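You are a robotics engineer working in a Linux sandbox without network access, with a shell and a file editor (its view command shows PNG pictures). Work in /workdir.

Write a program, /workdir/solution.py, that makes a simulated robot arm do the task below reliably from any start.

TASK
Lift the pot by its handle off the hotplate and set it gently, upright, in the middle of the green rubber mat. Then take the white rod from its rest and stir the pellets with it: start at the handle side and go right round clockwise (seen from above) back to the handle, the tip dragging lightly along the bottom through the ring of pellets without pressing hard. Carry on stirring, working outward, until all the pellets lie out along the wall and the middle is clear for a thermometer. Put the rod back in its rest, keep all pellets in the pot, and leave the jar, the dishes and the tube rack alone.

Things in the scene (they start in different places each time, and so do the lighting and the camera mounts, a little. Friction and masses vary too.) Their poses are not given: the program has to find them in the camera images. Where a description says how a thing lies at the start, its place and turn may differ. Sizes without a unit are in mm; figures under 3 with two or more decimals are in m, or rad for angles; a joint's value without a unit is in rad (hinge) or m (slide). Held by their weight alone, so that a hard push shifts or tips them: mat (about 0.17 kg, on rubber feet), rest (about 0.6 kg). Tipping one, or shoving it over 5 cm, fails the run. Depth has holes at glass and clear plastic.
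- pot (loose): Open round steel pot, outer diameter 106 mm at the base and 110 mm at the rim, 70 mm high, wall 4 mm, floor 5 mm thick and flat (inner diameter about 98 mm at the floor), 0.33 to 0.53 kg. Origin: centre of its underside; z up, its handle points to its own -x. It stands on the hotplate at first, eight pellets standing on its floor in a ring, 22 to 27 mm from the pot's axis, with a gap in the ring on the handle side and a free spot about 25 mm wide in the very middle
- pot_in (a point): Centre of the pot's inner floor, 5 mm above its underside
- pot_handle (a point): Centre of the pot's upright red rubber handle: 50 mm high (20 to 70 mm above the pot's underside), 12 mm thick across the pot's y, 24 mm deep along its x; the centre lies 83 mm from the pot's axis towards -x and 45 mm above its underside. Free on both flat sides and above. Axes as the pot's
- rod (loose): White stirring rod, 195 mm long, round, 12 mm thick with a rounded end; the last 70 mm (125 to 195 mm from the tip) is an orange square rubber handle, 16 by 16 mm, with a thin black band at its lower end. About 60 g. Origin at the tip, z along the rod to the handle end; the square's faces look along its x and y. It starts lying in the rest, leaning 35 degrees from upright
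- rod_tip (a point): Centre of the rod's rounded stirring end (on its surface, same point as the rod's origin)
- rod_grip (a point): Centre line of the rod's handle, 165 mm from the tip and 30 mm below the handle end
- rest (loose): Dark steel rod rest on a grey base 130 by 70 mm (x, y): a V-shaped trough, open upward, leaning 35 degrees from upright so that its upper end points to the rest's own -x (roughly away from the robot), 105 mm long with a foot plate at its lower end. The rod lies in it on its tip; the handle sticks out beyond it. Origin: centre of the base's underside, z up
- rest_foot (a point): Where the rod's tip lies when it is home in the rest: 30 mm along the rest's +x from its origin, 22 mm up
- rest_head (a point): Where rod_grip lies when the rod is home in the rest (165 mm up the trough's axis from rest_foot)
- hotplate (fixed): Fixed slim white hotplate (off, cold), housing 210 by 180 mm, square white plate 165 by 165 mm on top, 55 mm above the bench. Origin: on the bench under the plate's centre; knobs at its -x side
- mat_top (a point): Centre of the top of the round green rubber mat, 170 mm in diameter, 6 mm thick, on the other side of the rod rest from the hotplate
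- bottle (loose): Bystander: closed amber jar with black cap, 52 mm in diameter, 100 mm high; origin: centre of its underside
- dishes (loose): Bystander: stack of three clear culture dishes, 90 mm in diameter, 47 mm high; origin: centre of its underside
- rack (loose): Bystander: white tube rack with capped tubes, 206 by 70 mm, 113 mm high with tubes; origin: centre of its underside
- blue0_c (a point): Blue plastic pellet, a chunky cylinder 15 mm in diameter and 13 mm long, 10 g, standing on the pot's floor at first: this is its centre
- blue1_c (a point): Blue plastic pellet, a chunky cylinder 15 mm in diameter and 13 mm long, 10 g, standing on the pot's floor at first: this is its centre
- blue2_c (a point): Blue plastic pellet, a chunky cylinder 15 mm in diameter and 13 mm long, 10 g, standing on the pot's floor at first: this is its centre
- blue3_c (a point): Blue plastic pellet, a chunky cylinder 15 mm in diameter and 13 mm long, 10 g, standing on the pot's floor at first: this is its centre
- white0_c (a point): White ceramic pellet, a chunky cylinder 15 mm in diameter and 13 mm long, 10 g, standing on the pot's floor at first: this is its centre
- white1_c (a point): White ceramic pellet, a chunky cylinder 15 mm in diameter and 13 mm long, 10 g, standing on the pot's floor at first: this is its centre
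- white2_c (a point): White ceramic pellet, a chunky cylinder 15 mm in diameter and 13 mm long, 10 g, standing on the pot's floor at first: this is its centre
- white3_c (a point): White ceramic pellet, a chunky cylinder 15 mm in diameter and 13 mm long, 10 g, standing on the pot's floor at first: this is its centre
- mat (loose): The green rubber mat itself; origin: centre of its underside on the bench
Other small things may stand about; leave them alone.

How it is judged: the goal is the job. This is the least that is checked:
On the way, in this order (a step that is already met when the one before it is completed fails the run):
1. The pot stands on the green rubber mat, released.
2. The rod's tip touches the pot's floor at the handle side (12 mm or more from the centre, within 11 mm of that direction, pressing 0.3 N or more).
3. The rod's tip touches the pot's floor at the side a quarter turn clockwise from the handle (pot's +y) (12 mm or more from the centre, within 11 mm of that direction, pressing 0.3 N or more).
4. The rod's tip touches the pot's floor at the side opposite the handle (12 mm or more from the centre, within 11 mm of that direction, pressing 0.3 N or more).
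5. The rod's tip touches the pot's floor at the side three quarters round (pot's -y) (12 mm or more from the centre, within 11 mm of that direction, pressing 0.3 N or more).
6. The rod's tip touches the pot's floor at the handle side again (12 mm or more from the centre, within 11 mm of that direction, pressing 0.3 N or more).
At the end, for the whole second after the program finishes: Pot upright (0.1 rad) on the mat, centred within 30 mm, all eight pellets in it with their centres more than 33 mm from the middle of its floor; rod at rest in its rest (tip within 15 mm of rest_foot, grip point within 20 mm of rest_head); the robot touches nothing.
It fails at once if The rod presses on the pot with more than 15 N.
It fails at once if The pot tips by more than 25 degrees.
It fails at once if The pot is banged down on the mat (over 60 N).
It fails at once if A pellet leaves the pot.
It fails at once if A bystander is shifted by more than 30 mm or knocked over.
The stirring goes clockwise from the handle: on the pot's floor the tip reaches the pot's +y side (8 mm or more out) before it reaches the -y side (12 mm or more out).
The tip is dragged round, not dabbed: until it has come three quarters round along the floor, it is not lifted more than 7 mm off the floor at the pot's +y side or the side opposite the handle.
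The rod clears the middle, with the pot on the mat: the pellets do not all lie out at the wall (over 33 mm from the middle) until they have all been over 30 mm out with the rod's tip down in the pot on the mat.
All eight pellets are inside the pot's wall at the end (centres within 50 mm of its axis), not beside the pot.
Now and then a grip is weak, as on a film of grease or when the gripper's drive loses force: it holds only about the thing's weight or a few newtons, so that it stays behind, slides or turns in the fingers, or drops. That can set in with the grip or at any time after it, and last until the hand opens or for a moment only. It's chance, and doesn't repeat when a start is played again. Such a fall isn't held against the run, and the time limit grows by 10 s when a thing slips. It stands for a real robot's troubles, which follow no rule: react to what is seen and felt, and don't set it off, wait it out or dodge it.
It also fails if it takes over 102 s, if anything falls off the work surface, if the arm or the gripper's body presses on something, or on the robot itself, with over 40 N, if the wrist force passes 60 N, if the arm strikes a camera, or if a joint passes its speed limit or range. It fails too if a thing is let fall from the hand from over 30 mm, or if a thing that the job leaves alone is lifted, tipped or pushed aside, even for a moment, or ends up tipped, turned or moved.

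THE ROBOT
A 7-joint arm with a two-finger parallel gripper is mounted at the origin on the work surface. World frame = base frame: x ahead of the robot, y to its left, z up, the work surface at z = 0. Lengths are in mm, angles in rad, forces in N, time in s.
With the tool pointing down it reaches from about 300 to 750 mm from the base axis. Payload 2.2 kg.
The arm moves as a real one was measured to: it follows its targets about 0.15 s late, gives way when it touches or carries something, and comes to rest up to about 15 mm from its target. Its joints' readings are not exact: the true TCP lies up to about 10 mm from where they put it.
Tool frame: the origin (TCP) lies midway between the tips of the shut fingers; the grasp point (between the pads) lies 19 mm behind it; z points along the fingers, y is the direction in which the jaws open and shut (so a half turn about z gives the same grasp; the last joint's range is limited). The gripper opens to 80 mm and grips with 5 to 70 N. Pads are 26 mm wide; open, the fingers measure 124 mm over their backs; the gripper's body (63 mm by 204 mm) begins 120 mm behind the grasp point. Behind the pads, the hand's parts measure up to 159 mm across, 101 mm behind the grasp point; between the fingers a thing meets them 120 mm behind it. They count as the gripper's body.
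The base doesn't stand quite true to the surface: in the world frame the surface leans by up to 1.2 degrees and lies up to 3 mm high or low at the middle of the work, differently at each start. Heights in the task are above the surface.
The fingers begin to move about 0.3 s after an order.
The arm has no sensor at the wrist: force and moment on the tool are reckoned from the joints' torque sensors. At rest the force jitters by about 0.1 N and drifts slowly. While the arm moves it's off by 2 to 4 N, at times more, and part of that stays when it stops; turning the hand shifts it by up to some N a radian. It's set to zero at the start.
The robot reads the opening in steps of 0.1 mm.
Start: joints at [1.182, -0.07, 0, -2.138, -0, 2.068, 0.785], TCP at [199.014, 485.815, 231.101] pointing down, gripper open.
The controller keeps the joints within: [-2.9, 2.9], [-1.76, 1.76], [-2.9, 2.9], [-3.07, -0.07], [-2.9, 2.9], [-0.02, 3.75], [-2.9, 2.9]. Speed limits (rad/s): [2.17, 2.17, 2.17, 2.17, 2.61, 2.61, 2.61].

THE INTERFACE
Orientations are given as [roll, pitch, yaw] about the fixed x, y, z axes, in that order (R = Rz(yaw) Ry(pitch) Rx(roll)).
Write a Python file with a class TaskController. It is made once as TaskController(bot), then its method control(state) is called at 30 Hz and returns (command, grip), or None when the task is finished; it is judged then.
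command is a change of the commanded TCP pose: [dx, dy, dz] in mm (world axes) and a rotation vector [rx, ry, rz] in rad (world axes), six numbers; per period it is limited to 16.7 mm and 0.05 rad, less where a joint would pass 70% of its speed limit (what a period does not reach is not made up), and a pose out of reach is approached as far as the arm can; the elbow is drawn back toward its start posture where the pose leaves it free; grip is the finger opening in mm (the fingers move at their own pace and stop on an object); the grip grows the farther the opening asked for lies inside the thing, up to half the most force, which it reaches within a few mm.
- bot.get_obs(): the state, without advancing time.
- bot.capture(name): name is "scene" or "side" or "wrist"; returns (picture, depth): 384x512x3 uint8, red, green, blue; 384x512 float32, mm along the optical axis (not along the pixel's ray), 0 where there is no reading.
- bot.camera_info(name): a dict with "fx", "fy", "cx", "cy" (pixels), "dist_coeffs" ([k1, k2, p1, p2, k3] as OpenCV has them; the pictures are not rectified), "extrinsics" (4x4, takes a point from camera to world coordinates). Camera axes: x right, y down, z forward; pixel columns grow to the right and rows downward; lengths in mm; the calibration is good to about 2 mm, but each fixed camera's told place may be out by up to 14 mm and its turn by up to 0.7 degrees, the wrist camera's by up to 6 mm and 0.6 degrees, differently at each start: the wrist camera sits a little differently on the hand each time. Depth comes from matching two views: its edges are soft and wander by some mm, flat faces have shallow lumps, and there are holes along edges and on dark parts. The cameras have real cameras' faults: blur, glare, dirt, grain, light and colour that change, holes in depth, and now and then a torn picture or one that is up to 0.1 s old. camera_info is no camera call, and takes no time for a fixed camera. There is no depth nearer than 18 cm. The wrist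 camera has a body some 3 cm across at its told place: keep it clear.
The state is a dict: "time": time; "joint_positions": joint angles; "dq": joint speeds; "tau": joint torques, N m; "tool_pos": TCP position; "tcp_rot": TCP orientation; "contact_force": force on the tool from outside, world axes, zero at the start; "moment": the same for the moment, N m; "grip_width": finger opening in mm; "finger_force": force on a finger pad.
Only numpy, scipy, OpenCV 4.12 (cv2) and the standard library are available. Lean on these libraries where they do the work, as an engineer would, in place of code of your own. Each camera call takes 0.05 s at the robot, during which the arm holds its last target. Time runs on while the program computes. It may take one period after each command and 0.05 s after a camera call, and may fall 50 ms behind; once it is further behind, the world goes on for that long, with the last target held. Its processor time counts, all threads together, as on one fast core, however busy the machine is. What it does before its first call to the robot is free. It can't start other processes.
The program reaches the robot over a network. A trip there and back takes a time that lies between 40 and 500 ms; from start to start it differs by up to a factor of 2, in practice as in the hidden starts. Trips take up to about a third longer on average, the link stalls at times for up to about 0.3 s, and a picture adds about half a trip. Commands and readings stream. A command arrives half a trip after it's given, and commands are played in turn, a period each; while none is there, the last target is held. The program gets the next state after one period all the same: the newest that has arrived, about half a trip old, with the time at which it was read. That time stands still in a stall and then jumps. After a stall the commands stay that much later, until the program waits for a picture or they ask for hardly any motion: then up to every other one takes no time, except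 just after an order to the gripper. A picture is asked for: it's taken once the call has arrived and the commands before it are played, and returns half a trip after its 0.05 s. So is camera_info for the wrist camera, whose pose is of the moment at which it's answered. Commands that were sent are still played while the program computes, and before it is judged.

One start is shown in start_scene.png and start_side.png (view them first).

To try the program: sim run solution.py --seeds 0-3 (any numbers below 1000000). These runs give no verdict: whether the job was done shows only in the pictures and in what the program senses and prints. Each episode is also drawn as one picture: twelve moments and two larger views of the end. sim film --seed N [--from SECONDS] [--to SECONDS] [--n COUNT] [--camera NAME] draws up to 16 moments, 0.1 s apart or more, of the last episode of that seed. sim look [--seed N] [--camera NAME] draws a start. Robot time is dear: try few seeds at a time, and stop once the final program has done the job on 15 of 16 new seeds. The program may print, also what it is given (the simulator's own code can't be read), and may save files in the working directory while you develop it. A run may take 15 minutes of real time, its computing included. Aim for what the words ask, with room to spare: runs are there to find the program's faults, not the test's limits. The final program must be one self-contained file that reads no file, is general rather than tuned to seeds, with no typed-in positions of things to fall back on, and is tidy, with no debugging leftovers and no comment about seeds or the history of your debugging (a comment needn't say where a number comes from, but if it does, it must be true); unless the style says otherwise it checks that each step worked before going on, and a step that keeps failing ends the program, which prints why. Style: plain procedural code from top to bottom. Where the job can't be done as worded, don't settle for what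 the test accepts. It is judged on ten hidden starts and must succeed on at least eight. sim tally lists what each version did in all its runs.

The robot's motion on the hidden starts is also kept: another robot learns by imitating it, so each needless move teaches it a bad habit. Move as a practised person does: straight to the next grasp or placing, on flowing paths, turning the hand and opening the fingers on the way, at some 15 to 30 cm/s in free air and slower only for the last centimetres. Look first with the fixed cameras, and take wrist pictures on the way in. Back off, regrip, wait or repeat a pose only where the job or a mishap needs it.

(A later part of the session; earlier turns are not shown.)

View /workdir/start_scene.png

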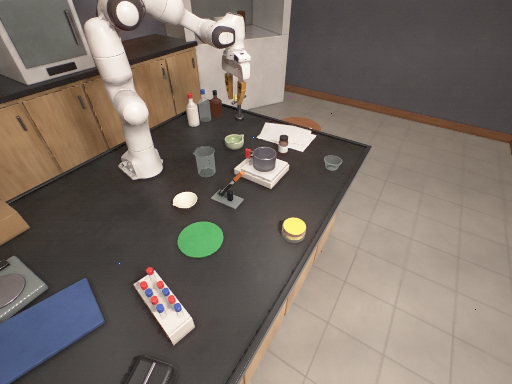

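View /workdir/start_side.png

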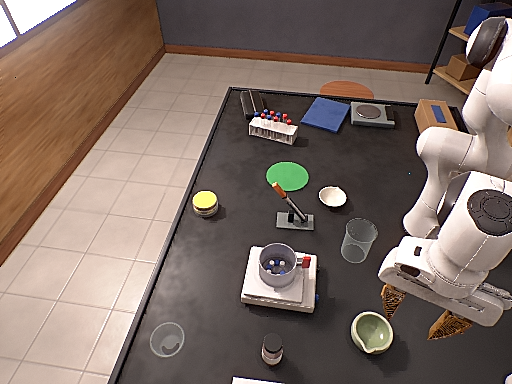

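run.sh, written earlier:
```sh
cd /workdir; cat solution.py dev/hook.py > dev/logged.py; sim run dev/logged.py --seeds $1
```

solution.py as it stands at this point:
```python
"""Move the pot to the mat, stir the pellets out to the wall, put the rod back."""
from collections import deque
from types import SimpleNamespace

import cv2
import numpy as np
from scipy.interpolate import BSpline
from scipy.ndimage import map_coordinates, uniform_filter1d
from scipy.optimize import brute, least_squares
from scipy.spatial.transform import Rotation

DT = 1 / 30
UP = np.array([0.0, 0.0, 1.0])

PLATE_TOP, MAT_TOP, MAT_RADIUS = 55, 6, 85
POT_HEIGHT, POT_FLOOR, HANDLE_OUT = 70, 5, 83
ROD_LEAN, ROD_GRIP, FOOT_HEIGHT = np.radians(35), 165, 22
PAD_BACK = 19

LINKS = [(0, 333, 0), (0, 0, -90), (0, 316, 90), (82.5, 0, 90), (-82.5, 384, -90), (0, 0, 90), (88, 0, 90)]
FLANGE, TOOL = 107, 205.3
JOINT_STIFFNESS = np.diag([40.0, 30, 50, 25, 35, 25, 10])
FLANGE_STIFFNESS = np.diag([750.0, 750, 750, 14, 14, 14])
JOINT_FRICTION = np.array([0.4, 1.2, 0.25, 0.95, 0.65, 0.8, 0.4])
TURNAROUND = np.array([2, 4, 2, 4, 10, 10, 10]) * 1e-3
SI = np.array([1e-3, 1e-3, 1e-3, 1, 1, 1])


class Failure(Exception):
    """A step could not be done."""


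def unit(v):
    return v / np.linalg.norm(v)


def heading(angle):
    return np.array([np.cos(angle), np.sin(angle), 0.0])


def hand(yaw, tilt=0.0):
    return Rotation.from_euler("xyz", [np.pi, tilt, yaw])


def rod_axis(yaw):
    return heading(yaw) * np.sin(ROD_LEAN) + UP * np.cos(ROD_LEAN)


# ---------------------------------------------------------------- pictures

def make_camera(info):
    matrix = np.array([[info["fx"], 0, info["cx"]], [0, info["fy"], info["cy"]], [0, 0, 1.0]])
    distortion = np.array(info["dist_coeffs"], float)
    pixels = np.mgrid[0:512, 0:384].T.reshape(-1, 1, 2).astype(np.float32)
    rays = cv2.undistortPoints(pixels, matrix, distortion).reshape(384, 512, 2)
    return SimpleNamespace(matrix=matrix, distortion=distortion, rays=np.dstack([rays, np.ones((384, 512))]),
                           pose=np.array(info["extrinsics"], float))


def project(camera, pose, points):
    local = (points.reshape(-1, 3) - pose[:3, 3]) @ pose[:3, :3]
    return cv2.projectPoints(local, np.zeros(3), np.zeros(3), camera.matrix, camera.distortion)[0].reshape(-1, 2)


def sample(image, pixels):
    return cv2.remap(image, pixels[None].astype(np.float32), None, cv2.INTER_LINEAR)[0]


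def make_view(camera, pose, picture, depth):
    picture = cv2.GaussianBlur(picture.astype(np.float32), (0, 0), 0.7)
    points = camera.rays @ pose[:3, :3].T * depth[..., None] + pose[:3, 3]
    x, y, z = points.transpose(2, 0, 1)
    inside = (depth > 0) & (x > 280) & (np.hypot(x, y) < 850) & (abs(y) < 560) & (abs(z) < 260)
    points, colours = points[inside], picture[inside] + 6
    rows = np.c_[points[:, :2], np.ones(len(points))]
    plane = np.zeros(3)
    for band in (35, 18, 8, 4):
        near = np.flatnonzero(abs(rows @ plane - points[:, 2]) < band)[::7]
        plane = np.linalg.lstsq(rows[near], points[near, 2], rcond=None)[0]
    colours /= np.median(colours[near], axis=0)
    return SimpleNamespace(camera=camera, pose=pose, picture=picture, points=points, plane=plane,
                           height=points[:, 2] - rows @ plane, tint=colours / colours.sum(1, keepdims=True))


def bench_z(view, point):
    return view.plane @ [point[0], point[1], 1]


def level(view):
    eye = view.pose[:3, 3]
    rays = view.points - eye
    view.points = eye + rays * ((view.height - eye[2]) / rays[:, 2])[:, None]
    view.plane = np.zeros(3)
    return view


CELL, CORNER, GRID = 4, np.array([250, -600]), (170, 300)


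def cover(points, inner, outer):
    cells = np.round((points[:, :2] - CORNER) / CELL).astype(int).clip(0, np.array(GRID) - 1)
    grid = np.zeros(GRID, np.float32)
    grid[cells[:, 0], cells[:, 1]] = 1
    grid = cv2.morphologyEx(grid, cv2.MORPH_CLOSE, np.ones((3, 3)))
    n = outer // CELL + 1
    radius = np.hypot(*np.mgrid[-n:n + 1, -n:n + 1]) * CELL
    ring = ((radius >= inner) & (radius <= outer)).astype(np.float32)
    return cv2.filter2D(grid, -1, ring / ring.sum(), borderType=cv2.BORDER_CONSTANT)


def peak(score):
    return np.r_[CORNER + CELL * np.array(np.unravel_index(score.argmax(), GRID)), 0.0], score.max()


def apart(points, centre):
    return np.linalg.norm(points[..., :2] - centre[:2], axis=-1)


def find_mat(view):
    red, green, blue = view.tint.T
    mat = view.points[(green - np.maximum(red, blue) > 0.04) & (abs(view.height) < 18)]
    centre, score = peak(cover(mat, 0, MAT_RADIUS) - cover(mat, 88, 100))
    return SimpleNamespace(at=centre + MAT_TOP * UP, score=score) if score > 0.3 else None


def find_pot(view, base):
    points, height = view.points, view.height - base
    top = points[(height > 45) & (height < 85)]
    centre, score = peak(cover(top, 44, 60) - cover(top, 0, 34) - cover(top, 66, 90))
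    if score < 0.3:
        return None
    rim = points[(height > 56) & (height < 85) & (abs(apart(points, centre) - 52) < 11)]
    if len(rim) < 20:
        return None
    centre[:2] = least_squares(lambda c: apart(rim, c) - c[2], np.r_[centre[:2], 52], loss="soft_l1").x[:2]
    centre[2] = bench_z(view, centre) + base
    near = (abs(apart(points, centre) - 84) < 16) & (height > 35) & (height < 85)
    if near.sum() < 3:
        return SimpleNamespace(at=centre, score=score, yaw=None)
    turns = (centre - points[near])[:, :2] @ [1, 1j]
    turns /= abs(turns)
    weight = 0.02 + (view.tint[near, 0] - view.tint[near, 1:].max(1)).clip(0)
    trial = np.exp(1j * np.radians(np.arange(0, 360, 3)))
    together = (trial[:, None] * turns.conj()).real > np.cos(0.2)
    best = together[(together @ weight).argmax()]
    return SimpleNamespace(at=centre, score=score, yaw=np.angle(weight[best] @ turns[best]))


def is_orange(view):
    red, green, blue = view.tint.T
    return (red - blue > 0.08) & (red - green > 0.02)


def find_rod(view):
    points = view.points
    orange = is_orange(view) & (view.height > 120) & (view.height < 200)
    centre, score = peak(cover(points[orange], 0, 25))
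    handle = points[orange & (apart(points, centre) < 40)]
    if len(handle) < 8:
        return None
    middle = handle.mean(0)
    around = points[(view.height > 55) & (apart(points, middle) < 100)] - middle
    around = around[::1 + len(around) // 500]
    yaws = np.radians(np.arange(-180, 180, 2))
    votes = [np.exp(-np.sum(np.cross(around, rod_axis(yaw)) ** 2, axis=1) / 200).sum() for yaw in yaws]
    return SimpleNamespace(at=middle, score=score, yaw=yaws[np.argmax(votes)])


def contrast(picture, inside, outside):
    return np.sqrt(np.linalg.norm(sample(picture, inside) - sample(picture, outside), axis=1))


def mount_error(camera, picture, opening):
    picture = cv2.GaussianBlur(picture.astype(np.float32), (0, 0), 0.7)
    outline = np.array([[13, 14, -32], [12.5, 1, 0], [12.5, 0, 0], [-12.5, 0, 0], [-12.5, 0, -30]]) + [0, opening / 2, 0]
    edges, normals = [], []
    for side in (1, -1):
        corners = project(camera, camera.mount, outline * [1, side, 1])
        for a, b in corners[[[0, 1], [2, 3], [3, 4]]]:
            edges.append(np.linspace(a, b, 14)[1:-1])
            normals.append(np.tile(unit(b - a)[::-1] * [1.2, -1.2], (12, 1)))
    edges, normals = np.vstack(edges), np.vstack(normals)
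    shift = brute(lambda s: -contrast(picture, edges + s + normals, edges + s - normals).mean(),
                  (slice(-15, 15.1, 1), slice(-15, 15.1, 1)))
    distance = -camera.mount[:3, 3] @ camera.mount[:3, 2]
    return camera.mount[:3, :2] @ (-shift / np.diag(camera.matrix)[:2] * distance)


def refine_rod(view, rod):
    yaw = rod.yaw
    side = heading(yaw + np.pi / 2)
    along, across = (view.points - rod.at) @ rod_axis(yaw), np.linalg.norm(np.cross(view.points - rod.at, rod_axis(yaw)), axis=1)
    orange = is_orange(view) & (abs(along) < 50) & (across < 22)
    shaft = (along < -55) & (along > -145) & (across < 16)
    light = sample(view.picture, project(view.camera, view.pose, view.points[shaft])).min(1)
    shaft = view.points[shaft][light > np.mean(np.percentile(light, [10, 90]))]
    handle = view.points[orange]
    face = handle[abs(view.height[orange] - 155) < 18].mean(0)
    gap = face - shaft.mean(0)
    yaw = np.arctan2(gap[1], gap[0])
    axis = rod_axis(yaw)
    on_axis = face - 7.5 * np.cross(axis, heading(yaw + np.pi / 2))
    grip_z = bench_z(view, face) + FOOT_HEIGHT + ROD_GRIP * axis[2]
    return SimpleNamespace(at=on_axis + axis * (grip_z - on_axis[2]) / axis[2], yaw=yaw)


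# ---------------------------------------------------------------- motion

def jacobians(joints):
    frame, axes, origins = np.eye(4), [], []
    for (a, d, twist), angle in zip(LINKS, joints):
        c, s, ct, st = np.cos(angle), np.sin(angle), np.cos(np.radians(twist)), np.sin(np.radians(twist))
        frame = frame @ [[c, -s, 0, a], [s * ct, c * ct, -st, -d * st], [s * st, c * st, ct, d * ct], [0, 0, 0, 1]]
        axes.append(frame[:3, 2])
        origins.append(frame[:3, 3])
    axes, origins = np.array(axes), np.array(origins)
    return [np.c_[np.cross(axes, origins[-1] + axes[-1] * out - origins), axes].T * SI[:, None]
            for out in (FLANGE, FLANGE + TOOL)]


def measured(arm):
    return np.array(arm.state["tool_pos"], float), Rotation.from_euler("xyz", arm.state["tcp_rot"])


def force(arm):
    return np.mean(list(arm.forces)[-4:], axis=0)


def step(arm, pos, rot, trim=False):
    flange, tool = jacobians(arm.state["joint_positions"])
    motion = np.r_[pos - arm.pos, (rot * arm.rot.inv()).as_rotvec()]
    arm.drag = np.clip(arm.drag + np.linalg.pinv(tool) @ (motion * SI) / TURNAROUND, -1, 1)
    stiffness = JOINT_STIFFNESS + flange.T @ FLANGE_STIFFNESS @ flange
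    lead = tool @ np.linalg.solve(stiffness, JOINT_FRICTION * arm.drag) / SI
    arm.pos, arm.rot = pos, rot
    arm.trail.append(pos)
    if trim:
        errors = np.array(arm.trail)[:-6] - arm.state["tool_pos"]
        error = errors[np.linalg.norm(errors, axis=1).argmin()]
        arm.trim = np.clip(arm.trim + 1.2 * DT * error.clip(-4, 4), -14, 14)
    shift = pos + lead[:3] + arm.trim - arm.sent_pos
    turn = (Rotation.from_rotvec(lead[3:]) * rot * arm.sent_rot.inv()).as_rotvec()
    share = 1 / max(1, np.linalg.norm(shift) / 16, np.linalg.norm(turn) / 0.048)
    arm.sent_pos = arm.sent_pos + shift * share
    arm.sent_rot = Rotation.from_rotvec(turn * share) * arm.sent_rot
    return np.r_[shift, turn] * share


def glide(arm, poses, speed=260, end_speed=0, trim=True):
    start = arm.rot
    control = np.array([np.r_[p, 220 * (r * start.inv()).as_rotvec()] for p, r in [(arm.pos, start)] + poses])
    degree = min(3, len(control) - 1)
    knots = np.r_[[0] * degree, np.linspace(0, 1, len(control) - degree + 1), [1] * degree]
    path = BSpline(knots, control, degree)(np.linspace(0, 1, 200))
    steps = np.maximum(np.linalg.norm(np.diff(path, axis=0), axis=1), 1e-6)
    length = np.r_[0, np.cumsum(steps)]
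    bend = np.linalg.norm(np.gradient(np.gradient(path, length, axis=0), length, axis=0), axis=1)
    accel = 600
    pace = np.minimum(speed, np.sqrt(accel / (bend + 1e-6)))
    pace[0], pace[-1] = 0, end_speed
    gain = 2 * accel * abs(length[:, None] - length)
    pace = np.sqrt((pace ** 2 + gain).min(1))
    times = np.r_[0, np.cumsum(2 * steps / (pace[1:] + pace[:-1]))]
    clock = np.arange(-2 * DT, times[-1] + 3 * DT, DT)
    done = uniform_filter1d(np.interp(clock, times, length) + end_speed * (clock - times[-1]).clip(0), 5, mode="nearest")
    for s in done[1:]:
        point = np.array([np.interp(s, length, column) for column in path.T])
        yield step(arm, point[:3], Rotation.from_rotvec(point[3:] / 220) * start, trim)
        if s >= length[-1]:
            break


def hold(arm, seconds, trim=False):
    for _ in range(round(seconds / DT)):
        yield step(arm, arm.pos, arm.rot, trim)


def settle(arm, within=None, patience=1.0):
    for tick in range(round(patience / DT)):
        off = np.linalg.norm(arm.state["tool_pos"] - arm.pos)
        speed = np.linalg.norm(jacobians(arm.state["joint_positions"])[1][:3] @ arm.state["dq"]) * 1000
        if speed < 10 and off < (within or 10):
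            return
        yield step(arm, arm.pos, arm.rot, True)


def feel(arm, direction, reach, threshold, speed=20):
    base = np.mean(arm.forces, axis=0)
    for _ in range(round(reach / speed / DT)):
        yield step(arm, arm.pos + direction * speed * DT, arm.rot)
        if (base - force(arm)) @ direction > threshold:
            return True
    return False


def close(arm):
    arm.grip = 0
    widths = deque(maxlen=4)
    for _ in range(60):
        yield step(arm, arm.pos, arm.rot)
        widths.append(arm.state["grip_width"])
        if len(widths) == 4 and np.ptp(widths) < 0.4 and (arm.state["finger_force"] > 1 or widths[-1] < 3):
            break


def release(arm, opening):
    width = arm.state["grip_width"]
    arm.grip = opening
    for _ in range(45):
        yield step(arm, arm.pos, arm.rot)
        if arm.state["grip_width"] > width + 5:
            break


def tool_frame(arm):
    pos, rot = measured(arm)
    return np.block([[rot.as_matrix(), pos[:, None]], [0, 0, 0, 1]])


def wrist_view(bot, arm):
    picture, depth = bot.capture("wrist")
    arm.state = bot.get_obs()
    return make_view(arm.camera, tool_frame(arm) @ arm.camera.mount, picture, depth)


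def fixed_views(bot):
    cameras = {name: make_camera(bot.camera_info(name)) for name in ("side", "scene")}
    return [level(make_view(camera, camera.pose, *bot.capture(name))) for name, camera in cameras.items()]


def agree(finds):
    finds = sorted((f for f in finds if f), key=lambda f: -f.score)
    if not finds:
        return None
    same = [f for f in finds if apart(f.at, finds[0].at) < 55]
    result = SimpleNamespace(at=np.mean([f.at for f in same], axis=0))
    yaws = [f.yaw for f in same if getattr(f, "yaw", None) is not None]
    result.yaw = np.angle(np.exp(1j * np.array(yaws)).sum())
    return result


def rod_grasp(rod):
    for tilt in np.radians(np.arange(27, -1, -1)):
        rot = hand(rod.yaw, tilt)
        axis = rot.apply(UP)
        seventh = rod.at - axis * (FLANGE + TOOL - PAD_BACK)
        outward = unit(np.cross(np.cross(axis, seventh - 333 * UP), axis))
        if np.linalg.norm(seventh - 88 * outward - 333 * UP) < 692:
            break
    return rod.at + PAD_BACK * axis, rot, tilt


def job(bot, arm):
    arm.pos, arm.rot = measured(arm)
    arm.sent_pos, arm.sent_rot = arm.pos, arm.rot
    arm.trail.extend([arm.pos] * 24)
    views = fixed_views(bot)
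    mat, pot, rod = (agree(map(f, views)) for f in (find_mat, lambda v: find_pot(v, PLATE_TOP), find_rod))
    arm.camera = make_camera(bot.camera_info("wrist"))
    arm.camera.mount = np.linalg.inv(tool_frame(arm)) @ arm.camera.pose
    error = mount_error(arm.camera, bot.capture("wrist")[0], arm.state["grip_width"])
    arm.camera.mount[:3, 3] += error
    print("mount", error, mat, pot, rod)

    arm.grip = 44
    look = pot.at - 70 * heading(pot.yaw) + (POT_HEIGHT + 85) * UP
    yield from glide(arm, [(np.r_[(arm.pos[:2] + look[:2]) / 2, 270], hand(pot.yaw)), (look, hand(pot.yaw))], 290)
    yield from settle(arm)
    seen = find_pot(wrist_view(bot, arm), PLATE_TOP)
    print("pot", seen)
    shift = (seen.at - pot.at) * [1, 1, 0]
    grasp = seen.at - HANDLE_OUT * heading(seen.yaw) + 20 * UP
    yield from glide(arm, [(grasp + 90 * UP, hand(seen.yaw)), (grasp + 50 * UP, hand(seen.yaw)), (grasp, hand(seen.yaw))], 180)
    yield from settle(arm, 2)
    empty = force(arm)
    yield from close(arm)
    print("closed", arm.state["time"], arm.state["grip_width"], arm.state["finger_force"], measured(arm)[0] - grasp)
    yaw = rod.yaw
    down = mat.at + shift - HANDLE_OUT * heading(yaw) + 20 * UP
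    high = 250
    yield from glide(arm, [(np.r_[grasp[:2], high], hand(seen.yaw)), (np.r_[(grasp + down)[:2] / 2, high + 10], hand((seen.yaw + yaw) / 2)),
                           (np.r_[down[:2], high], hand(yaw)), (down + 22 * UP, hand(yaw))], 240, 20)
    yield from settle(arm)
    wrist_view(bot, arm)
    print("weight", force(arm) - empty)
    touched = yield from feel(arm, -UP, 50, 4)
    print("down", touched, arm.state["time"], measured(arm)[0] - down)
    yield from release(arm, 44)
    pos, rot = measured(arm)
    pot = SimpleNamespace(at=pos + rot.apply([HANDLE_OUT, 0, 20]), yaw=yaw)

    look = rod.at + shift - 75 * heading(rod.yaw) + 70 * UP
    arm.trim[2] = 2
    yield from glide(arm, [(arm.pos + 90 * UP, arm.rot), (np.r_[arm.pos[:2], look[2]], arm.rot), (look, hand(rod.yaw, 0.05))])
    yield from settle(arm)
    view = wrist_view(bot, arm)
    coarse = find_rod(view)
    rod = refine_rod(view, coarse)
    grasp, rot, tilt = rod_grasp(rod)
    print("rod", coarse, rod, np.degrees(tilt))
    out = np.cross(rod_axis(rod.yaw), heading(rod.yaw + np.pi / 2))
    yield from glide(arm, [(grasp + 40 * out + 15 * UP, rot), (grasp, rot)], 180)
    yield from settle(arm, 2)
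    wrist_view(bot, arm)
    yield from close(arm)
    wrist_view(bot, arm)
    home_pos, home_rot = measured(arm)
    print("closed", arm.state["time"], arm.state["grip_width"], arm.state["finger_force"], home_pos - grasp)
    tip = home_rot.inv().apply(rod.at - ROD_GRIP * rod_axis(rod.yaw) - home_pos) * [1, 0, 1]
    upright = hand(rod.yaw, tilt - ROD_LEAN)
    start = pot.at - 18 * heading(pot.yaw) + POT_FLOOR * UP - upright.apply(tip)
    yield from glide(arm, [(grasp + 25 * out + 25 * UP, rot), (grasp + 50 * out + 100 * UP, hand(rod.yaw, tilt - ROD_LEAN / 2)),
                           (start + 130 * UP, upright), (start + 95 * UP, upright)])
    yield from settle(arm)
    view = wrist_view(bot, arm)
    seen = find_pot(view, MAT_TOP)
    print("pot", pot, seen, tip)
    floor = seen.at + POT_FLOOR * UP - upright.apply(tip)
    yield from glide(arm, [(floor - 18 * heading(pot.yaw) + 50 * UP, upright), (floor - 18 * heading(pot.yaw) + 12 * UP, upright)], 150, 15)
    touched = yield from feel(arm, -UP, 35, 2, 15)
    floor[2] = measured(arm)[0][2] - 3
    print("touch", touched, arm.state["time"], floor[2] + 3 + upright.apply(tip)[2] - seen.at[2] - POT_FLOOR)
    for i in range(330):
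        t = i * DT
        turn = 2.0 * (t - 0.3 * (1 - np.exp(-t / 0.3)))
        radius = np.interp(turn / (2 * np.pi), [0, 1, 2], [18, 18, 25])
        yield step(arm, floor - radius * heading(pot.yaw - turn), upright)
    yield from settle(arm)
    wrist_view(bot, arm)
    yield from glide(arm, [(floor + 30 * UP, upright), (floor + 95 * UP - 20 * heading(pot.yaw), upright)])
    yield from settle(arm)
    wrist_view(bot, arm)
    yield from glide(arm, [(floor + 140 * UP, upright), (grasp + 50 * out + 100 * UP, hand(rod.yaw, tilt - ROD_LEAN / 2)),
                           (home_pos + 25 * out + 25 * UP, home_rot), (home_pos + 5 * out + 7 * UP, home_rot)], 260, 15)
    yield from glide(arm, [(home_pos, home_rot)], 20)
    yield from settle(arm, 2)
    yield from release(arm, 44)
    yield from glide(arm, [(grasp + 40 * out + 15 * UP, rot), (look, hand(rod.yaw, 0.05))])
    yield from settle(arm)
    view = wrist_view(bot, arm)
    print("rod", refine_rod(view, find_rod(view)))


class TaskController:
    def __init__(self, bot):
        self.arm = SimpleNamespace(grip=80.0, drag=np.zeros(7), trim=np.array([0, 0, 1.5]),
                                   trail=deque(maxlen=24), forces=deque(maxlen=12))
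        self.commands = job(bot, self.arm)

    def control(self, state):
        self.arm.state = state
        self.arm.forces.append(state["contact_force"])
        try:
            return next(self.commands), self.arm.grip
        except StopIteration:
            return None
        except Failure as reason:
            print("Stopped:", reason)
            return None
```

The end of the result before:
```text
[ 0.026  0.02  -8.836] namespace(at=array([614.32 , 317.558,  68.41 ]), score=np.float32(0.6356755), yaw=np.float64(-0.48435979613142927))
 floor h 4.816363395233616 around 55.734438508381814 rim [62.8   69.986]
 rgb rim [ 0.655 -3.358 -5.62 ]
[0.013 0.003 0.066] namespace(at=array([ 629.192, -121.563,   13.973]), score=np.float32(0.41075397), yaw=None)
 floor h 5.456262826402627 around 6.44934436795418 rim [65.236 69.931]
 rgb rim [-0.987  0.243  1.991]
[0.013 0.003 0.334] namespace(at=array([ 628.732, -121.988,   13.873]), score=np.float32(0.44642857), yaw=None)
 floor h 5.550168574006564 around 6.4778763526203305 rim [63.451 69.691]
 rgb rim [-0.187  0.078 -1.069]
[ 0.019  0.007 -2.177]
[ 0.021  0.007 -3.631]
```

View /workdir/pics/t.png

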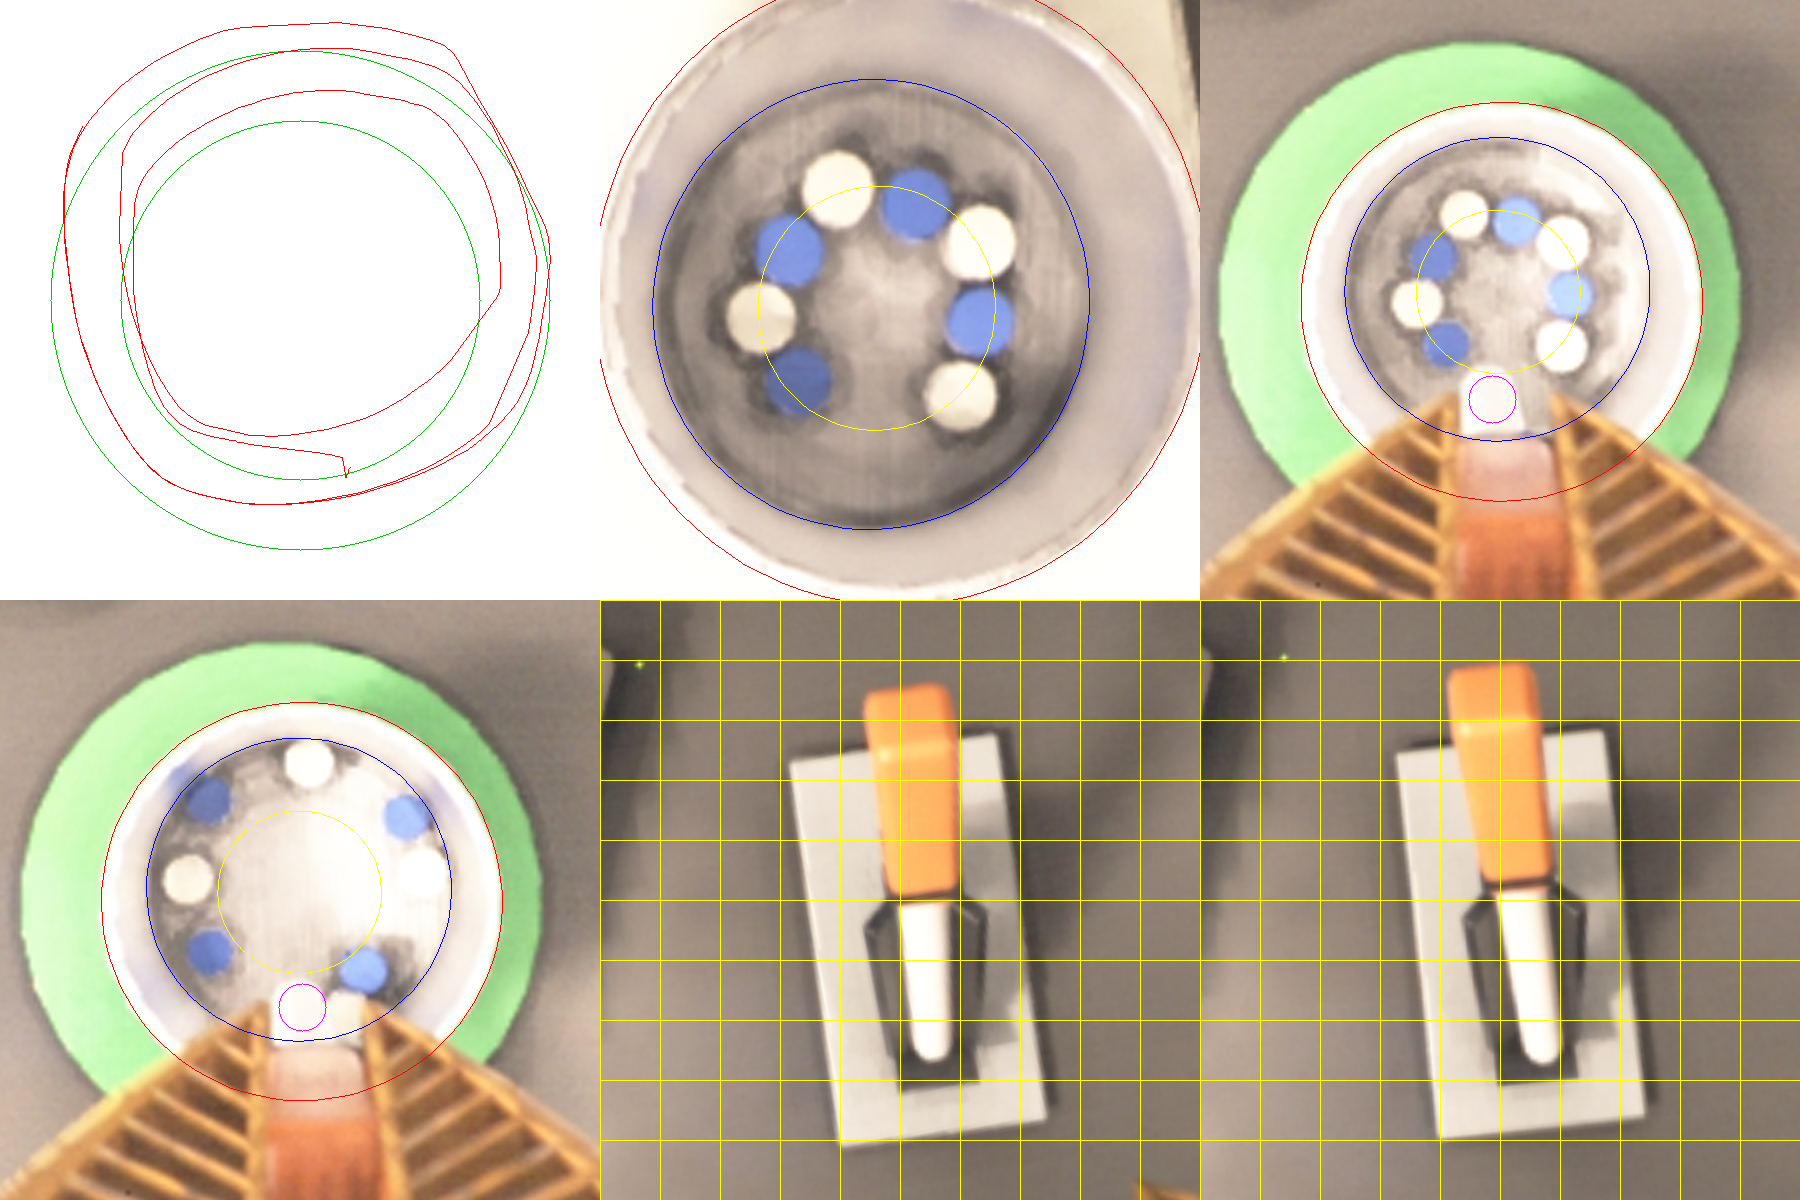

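```bash
cd /workdir; python3 - <<'E'
s=open('solution.py').read()
def between(a,b,new):
    global s
    i=s.index(a);j=s.index(b,i);s=s[:i]+new+s[j:]
between('def refine_rod','# ---------------------------------------------------------------- motion','''def bench_up(view):
    return unit(np.r_[-view.plane[:2], 1])


def refine_rod(view, rod):
    offsets = view.points - rod.at
    along = offsets @ rod_axis(rod.yaw)
    across = np.linalg.norm(np.cross(offsets, rod_axis(rod.yaw)), axis=1)
    face = view.points[is_orange(view) & (across < 22) & (abs(view.height - 155) < 18)]
    shaft = view.points[(along < -55) & (along > -145) & (across < 16)]
    if len(face) < 40 or len(shaft) < 40:
        return None
    light = sample(view.picture, project(view.camera, view.pose, shaft)).min(1)
    face, shaft = face.mean(0), shaft[light > np.mean(np.percentile(light, [10, 90]))].mean(0)
    up = bench_up(view)
    side = unit(np.cross(up, face - shaft))
    axis = np.cross(side, up) * np.sin(ROD_LEAN) + up * np.cos(ROD_LEAN)
    on_axis = face - 7.5 * np.cross(axis, side)
    grip_z = bench_z(view, face) + FOOT_HEIGHT + ROD_GRIP * np.cos(ROD_LEAN)
    return SimpleNamespace(at=on_axis + axis * (grip_z - on_axis[2]) / axis[2], axis=axis, side=side,
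                           out=np.cross(axis, side))


def find_tip(view, tip):
    camera = view.camera
    ball = tip - 6 * unit(tip - GRASP_POINT)
    centre = project(camera, camera.mount, ball)[0]
    distance = (ball - camera.mount[:3, 3]) @ camera.mount[:3, 2]
    radius = 6 * camera.matrix[0, 0] / distance
    angles = np.radians(np.linspace(0, 180, 19))
    normals = np.c_[np.cos(angles), -np.sin(angles)]
    white = view.picture.min(2)

    def edge(shift):
        inside, outside = (sample(white, centre + shift + normals * (radius + d)) for d in (-1.5, 1.5))
        return np.tanh(4 * (inside - outside) / (inside + outside + 10)).mean()

    shift = brute(lambda s: -edge(s), (slice(-7, 7.1, 1), slice(-20, 10.1, 1)))
    print("tip shift", shift, edge(shift))
    if edge(shift) < 0.3:
        return None
    return tip + camera.mount[:3, :2] @ (shift / np.diag(camera.matrix)[:2] * distance)


def pot_floor(view, pot):
    return pot.at + POT_HEIGHT * UP - (POT_HEIGHT - POT_FLOOR) * bench_up(view)


def clear_radius(view, floor):
    radius = apart(view.points, floor)
    height = view.height - MAT_TOP - POT_FLOOR
    height -= np.percentile(height[(radius < 28) & (height < 25)], 30)
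    tops = radius[(radius < 44) & (height > 7) & (height < 20)]
    print("pellet pts", len(tops), np.sort(tops)[[0, 3, 8, 20, 50]] if len(tops) > 50 else None)
    return np.sort(tops)[8] if len(tops) > 8 else 44


''')
between('def step(','def glide','''def step(arm, pos, rot, trim=False):
    flange, tool = jacobians(arm.state["joint_positions"])
    motion = np.r_[pos - arm.pos, (rot * arm.rot.inv()).as_rotvec()]
    arm.drag = np.clip(arm.drag + np.linalg.pinv(tool) @ (motion * SI) / TURNAROUND, -1, 1)
    arm.exerted += 0.25 * (arm.load - arm.exerted)
    wrench = np.r_[arm.exerted, np.cross(rot.apply(arm.load_point) / 1000, arm.exerted)]
    stiffness = JOINT_STIFFNESS + flange.T @ FLANGE_STIFFNESS @ flange
    lead = tool @ np.linalg.solve(stiffness, JOINT_FRICTION * arm.drag + tool.T @ wrench) / SI
    arm.pos, arm.rot = pos, rot
    arm.trail.append(pos)
    if np.linalg.norm(pos - arm.trail[-9]) > 30:
        arm.trim += 0.1 * (SAG - arm.trim)
    elif trim:
        errors = np.array(arm.trail)[:-8] - arm.state["tool_pos"]
        error = errors[np.linalg.norm(errors, axis=1).argmin()]
        arm.trim = np.clip(arm.trim + 1.8 * DT * error.clip(-4, 4), -12, 12)
    shift = pos + lead[:3] + arm.trim - arm.sent_pos
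    turn = (Rotation.from_rotvec(lead[3:]) * rot * arm.sent_rot.inv()).as_rotvec()
    share = 1 / max(1, np.linalg.norm(shift) / 16, np.linalg.norm(turn) / 0.048)
    arm.sent_pos = arm.sent_pos + shift * share
    arm.sent_rot = Rotation.from_rotvec(turn * share) * arm.sent_rot
    return np.r_[shift, turn] * share


''')
s=s.replace("JOINT_FRICTION = np.array([0.4, 1.2, 0.25, 0.95, 0.65, 0.8, 0.4])","JOINT_FRICTION = np.array([0.35, 1.05, 0.2, 0.85, 0.55, 0.7, 0.35])\nSAG = np.array([0, 0, 2.0])")
s=s.replace("PAD_BACK = 19","PAD_BACK = 19\nGRASP_POINT = np.array([0, 0, -PAD_BACK])")
s=s.replace("speed=260, end_speed=0, trim=True):","speed=260, end_speed=0, soft=True, trim=True):")
s=s.replace("    pace[0], pace[-1] = 0, end_speed\n","""    if soft:
        left = length[-1] - length
        pace = np.minimum(pace, np.sqrt(end_speed ** 2 + 200 * left) + 2.2 * left)
    pace[0], pace[-1] = 0, end_speed
""")
s=s.replace("220 *","300 *").replace("/ 220","/ 300")
between('def feel','def release','''def feel(arm, direction, reach, threshold, speed):
    base = None
    for tick in range(round(reach / speed / DT)):
        yield step(arm, arm.pos + direction * speed * DT, arm.rot)
        if tick <= 6:
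            base = np.mean(arm.forces, axis=0)
        if (base - force(arm)) @ direction > threshold:
            return True
    return False


def close(arm):
    arm.grip = 0
    for _ in range(60):
        yield step(arm, arm.pos, arm.rot, arm.state["grip_width"] > 30)
        if arm.state["finger_force"] > 20 or arm.state["grip_width"] < 3:
            break


''')
between('def rod_grasp','class TaskController','''def rod_grasp(rod):
    for bend in np.radians(np.arange(8, 36)):
        along = -rod.axis * np.cos(bend) - rod.out * np.sin(bend)
        seventh = rod.at - along * (FLANGE + TOOL - PAD_BACK)
        outward = unit(np.cross(np.cross(along, seventh - 333 * UP), along))
        if np.linalg.norm(seventh - 88 * outward - 333 * UP) < 692:
            break
    rot = Rotation.from_matrix(np.c_[np.cross(-rod.side, along), -rod.side, along])
    return rod.at + PAD_BACK * along, rot, bend


def stir(arm, floor, tip, upright, yaw, laps, radii):
    turned = seen_turn = 0.0
    widen = 0.0
    arm.load_point = tip
    for tick in range(10000):
        left = laps[-1] * 2 * np.pi - turned
        if left <= 0:
            return
        turned += DT * min(2.2, 0.3 + tick * 0.15, 0.5 + 4 * left)
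        pos, rot = measured(arm)
        offset = (pos + rot.apply(tip) - floor) * [1, 1, 0]
        seen_turn += np.angle(np.exp(1j * (yaw + np.pi - seen_turn - np.arctan2(offset[1], offset[0])))) * -0 
        angle = yaw + np.pi - np.arctan2(offset[1], offset[0])
        seen_turn = turned - (turned - angle + 1) % (2 * np.pi) + 1
        error = np.clip(np.interp(seen_turn / (2 * np.pi), laps, radii) - np.linalg.norm(offset), -5, 5)
        arm.trim += 1.3 * DT * error * unit(offset)
        widen = np.clip(widen + 0.4 * DT * error, -3, 3)
        arm.load = -2.8 * UP + 0.8 * heading(yaw - turned + np.pi / 2)
        radius = np.interp(turned / (2 * np.pi), laps, radii) + widen
        yield step(arm, floor - radius * heading(yaw - turned) - upright.apply(tip), upright)


def job(bot, arm):
    arm.pos, arm.rot = measured(arm)
    arm.sent_pos, arm.sent_rot = arm.pos, arm.rot
    arm.trail.extend([arm.pos] * 24)
    views = fixed_views(bot)
    mat, pot, rod = (agree(map(f, views)) for f in (find_mat, lambda v: find_pot(v, PLATE_TOP), find_rod))
    arm.camera = make_camera(bot.camera_info("wrist"))
    arm.camera.mount = np.linalg.inv(tool_frame(arm)) @ arm.camera.pose
    error = mount_error(arm.camera, bot.capture("wrist")[0], arm.state["grip_width"])
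    arm.camera.mount[:3, 3] += error

    arm.grip = 44
    look = pot.at - 70 * heading(pot.yaw) + (POT_HEIGHT + 85) * UP
    yield from glide(arm, [(np.r_[(arm.pos[:2] + look[:2]) / 2, 280], hand(pot.yaw)), (look, hand(pot.yaw))], 290, soft=False)
    yield from settle(arm)
    view = wrist_view(bot, arm)
    seen = find_pot(view, PLATE_TOP)
    shift = (seen.at - pot.at) * [1, 1, 0]
    grasp = seen.at - HANDLE_OUT * heading(seen.yaw) + 20 * UP
    yield from glide(arm, [(grasp + 90 * UP, hand(seen.yaw)), (grasp + 50 * UP, hand(seen.yaw)), (grasp, hand(seen.yaw))], 200)
    yield from close(arm)
    print("closed", arm.state["time"], arm.state["grip_width"], arm.state["finger_force"], measured(arm)[0] - grasp)
    empty = force(arm)
    arm.load, arm.load_point = 5 * UP, np.array([75, 0, -10])
    yaw = rod.yaw
    down = mat.at + shift - HANDLE_OUT * heading(yaw) + (20 + bench_z(view, mat.at)) * UP
    high = 250
    yield from glide(arm, [(np.r_[grasp[:2], high], hand(seen.yaw)), (np.r_[(grasp + down)[:2] / 2, high + 10], hand((seen.yaw + yaw) / 2)),
                           (np.r_[down[:2], high], hand(yaw)), (down + 20 * UP, hand(yaw))], 240, 18)
    print("weight", force(arm) - empty)
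    touched = yield from feel(arm, -UP, 45, 2.5, 18)
    print("down", touched, arm.state["time"], measured(arm)[0] - down, bench_z(view, seen.at), bench_z(view, mat.at))
    arm.load = 0 * UP
    arm.pos = np.r_[arm.pos[:2], measured(arm)[0][2] - 1]
    yield from release(arm, 44)
    pos, rot = measured(arm)
    pot = SimpleNamespace(at=pos + rot.apply([HANDLE_OUT, 0, 20]), yaw=yaw)

    look = rod.at + shift - 75 * heading(rod.yaw) + 75 * UP
    yield from glide(arm, [(arm.pos + 90 * UP, arm.rot), (np.r_[arm.pos[:2], look[2]], arm.rot), (look, hand(rod.yaw, 0.05))], soft=False)
    yield from settle(arm)
    view = wrist_view(bot, arm)
    rod = refine_rod(view, find_rod(view))
    grasp, rot, bend = rod_grasp(rod)
    print("rod", rod.at, rod.side, np.degrees(bend))
    out = rod.out
    yield from glide(arm, [(grasp + 40 * out + 15 * UP, rot), (grasp, rot)], 200)
    yield from close(arm)
    home_pos, home_rot = measured(arm)
    print("closed", arm.state["time"], arm.state["grip_width"], arm.state["finger_force"], home_pos - grasp, np.degrees((home_rot * rot.inv()).as_rotvec()))
    tip = home_rot.inv().apply(rod.at - ROD_GRIP * rod.axis - home_pos) * [1, 0, 1]
    upright, halfway = hand(yaw, -bend), hand(yaw, ROD_LEAN / 2 - bend)
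    peek = pot.at - 58 * heading(yaw) + 38 * rod.side * np.sign(rod.side @ (rod.at - pot.at)) + 95 * UP - upright.apply(tip)
    yield from glide(arm, [(grasp + 25 * out + 25 * UP, rot), (grasp + 50 * out + 100 * UP, halfway), (peek, upright)], soft=False)
    yield from settle(arm)
    view = wrist_view(bot, arm)
    seen = find_pot(view, MAT_TOP)
    floor = pot_floor(view, seen)
    seen_tip = find_tip(view, tip)
    print("pot", pot.at, seen.at, seen.score, tip, seen_tip)
    tip = tip if seen_tip is None else seen_tip
    entry = floor - 17 * heading(yaw) - upright.apply(tip)
    yield from glide(arm, [(entry + 92 * UP, upright), (entry + 60 * UP, upright), (entry + 10 * UP, upright)], 160, 12)
    touched = yield from feel(arm, -UP, 30, 1.8, 12)
    pos, rot = measured(arm)
    depth = (pos + rot.apply(tip) - floor)
    print("touch", touched, arm.state["time"], depth)
    floor[2] += depth[2]
    print("STIR", arm.state["time"], *floor, *tip)
    yield from stir(arm, floor, tip, upright, yaw, [0, 1, 2, 3], [17, 18, 26, 26])
    print("STIREND", arm.state["time"])
    arm.load = 0 * UP
    check = floor - 45 * heading(yaw) + 90 * UP - upright.apply(tip)
    yield from glide(arm, [(entry + 30 * UP, upright), (entry + 85 * UP, upright), (check, upright)], soft=False)
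    yield from settle(arm)
    view = wrist_view(bot, arm)
    after = pot_floor(view, find_pot(view, MAT_TOP))
    print("clear", clear_radius(view, after), after - floor)
    find_tip(view, tip)
    yield from glide(arm, [(grasp + 50 * out + 100 * UP, halfway),
                           (home_pos + 25 * out + 25 * UP, home_rot), (home_pos + 1 * out + 1 * UP, home_rot)], 260)
    yield from release(arm, 44)
    print("released", measured(arm)[0] - home_pos)
    yield from glide(arm, [(home_pos + 40 * out + 15 * UP, home_rot), (look, hand(yaw, 0.05))], soft=False)
    yield from settle(arm)
    view = wrist_view(bot, arm)
    end = refine_rod(view, find_rod(view))
    print("rod", end.at - rod.at, end.side - rod.side)


''')
s=s.replace("        seen_turn += np.angle(np.exp(1j * (yaw + np.pi - seen_turn - np.arctan2(offset[1], offset[0])))) * -0 \n","")
s=s.replace("trim=np.array([0, 0, 1.5]),","trim=SAG.copy(), load=0 * UP, exerted=0 * UP, load_point=0 * UP,")
open('solution.py','w').write(s)
E
bash dev/run.sh 1-4
```

```text
seed 1: ran (38.98 s, 0.33 s of it while the program computed)
  peaks (forces smoothed over 0.04 s; joint_speed as a share of its limit): {'wrist_N': 6.29, 'joint_speed': 0.55}
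  printed:
    LOG 2
    closed 7.1 10.331999999999999 34.99086889321916 [ 1.4   0.98 -0.71]
    weight [-0.07 -0.24 -6.77]
    down True 11.9 [ 1.24 -1.83 11.58] 3.9334116377660564 -5.351849619493691
    rod [554.3   95.32 161.1 ] [ 0.08  1.   -0.01] 8.0
    closed 17.375 13.986 34.977562772110105 [2.22 1.67 1.28] [-0.07 -0.28  0.25]
    tip shift [ -7.39 -20.81] 0.31064424
    pot [569.34 343.29  10.88] [571.48 343.7   11.38] 0.51526916 [-24.96   0.   146.37] [ -4.95  -7.35 152.14]
    touch True 22.2833 [-17.03  -1.48   0.66]
    STIR 22.2833 571.8226367901207 343.9255473663145 17.03594874788118 -4.95012726540309 -7.354845682832588 152.1443462194173
    STIREND 31.2167
    pellet pts 853 [13.13 13.5  14.21 15.35 17.2 ]
    clear 14.21105050184815 [-0.27  0.73 -0.72]
    tip shift [-3.84 10.79] 0.62590885
    released [1.19 2.72 1.91]
    rod [3.51 2.61 0.46] [-0.  0. -0.]
seed 2: ran (38.36 s, 0.27 s of it while the program computed)
  peaks (forces smoothed over 0.04 s; joint_speed as a share of its limit): {'wrist_N': 7.44, 'joint_speed': 0.61}
  printed:
    LOG 1
    closed 6.1667 10.71 34.901609270309564 [-0.16  1.05 -0.14]
    weight [ 2.02  0.79 -8.75]
    down True 11.2333 [ 0.4   0.96 -0.25] 7.896714739405816 4.353386960903327
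    rod [598.55  96.64 161.41] [ 0.07  1.   -0.  ] 8.0
    closed 16.45 13.986 35.00980873592198 [2.37 0.4  1.84] [-0.02 -0.4   0.55]
    tip shift [0.  0.7] 0.57699627
    pot [ 584.73 -121.08    8.04] [ 584.38 -126.25    7.85] 0.5942676 [-25.32  -0.   146.89] [-25.99   0.   146.7 ]
    touch True 21.325 [-17.12  -1.49   2.35]
    STIR 21.325 585.8059210826533 -126.57063513929643 15.21349385525906 -25.99346686979739 0.0008314807264363731 146.69696230469677
    STIREND 30.2583
    pellet pts 798 [27.33 27.59 28.51 29.91 31.76]
    clear 28.512370694042595 [-0.2  -2.03 -3.36]
    tip shift [ 0.   -1.71] 0.438075
    released [ 1.99 -1.43  2.45]
    rod [ 2.24 -0.29  0.08] [ 0.01 -0.    0.  ]
seed 3: ran (37.96 s, 0.31 s of it while the program computed)
  peaks (forces smoothed over 0.04 s; joint_speed as a share of its limit): {'wrist_N': 5.89, 'joint_speed': 0.57}
  printed:
    LOG 3
    closed 6.9333 10.962 20.31171888113022 [0.71 0.56 0.28]
    weight [-0.9  -0.57 -7.43]
    down True 11.675 [ 1.78 -1.5   7.47] 1.86891789532271 -0.7548022053989776
    rod [585.14 101.31 159.76] [0.04 1.   0.  ] 8.0
    closed 16.8667 14.364 32.32677899301052 [1.61 1.85 2.31] [-0.   -0.36  0.27]
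    tip shift [-0.99  1.36] 0.9683566
    pot [574.32 323.29  12.36] [575.28 323.44  11.59] 0.5412785 [-24.32   0.   146.98] [-25.63  -0.99 146.6 ]
    touch True 21.6083 [-17.05  -2.45   2.42]
    STIR 21.6083 577.9415168892903 324.10414162546215 19.06943461627779 -25.62946169132928 -0.9879158336874722 146.59849380102057
    STIREND 30.5333
    pellet pts 801 [30.04 30.75 31.29 32.27 33.1 ]
    clear 31.29008358369769 [ 0.37  0.66 -2.83]
    tip shift [0. 0.] 0.58442765
    released [0.15 2.49 3.55]
    rod [3.47 2.39 0.54] [-0.01  0.   -0.  ]
seed 4: ran (38.5 s, 0.32 s of it while the program computed)
  peaks (forces smoothed over 0.04 s; joint_speed as a share of its limit): {'wrist_N': 7.35, 'joint_speed': 0.49}
  printed:
    LOG 4
    closed 6.3 10.962 20.31305640935898 [0.8  0.53 0.52]
    weight [-0.18 -0.6  -6.21]
    down True 11.2667 [2.64 1.8  3.26] 4.3756095239920825 7.3781097232879596
    rod [525.43 -93.89 161.28] [ 0.03  1.   -0.02] 8.0
    closed 16.8167 13.860000000000001 35.01367724955685 [ 1.76 -1.46  1.14] [-0.21 -0.26  0.38]
    tip shift [  8.34 -15.68] 0.36121765
    pot [ 519.93 -350.36   15.28] [ 516.47 -353.68   12.41] 0.6365166 [-24.78  -0.   146.08] [ -9.72   8.3  150.41]
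    touch True 21.9333 [-18.34  -0.29  -0.22]
    STIR 21.9333 516.0646771888332 -355.25706665056225 17.215134883575104 -9.719929173886964 8.303091272052985 150.4134252373857
    STIREND 30.8583
    pellet pts 884 [ 8.8   9.63 10.53 12.12 15.26]
    clear 10.52898324578357 [-1.6  -0.45 -1.12]
    tip shift [ 3.73 11.73] 0.48589852
    released [ 1.81 -3.21  1.54]
    rod [ 3.89 -2.8   0.58] [ 0. -0. -0.]
seed 1 drawn, picture: /workdir/pics/film_16_1.png
seed 2 drawn, picture: /workdir/pics/film_16_2.png
seed 3 drawn, picture: /workdir/pics/film_16_3.png
seed 4 drawn, picture: /workdir/pics/film_16_4.png
4 run
```

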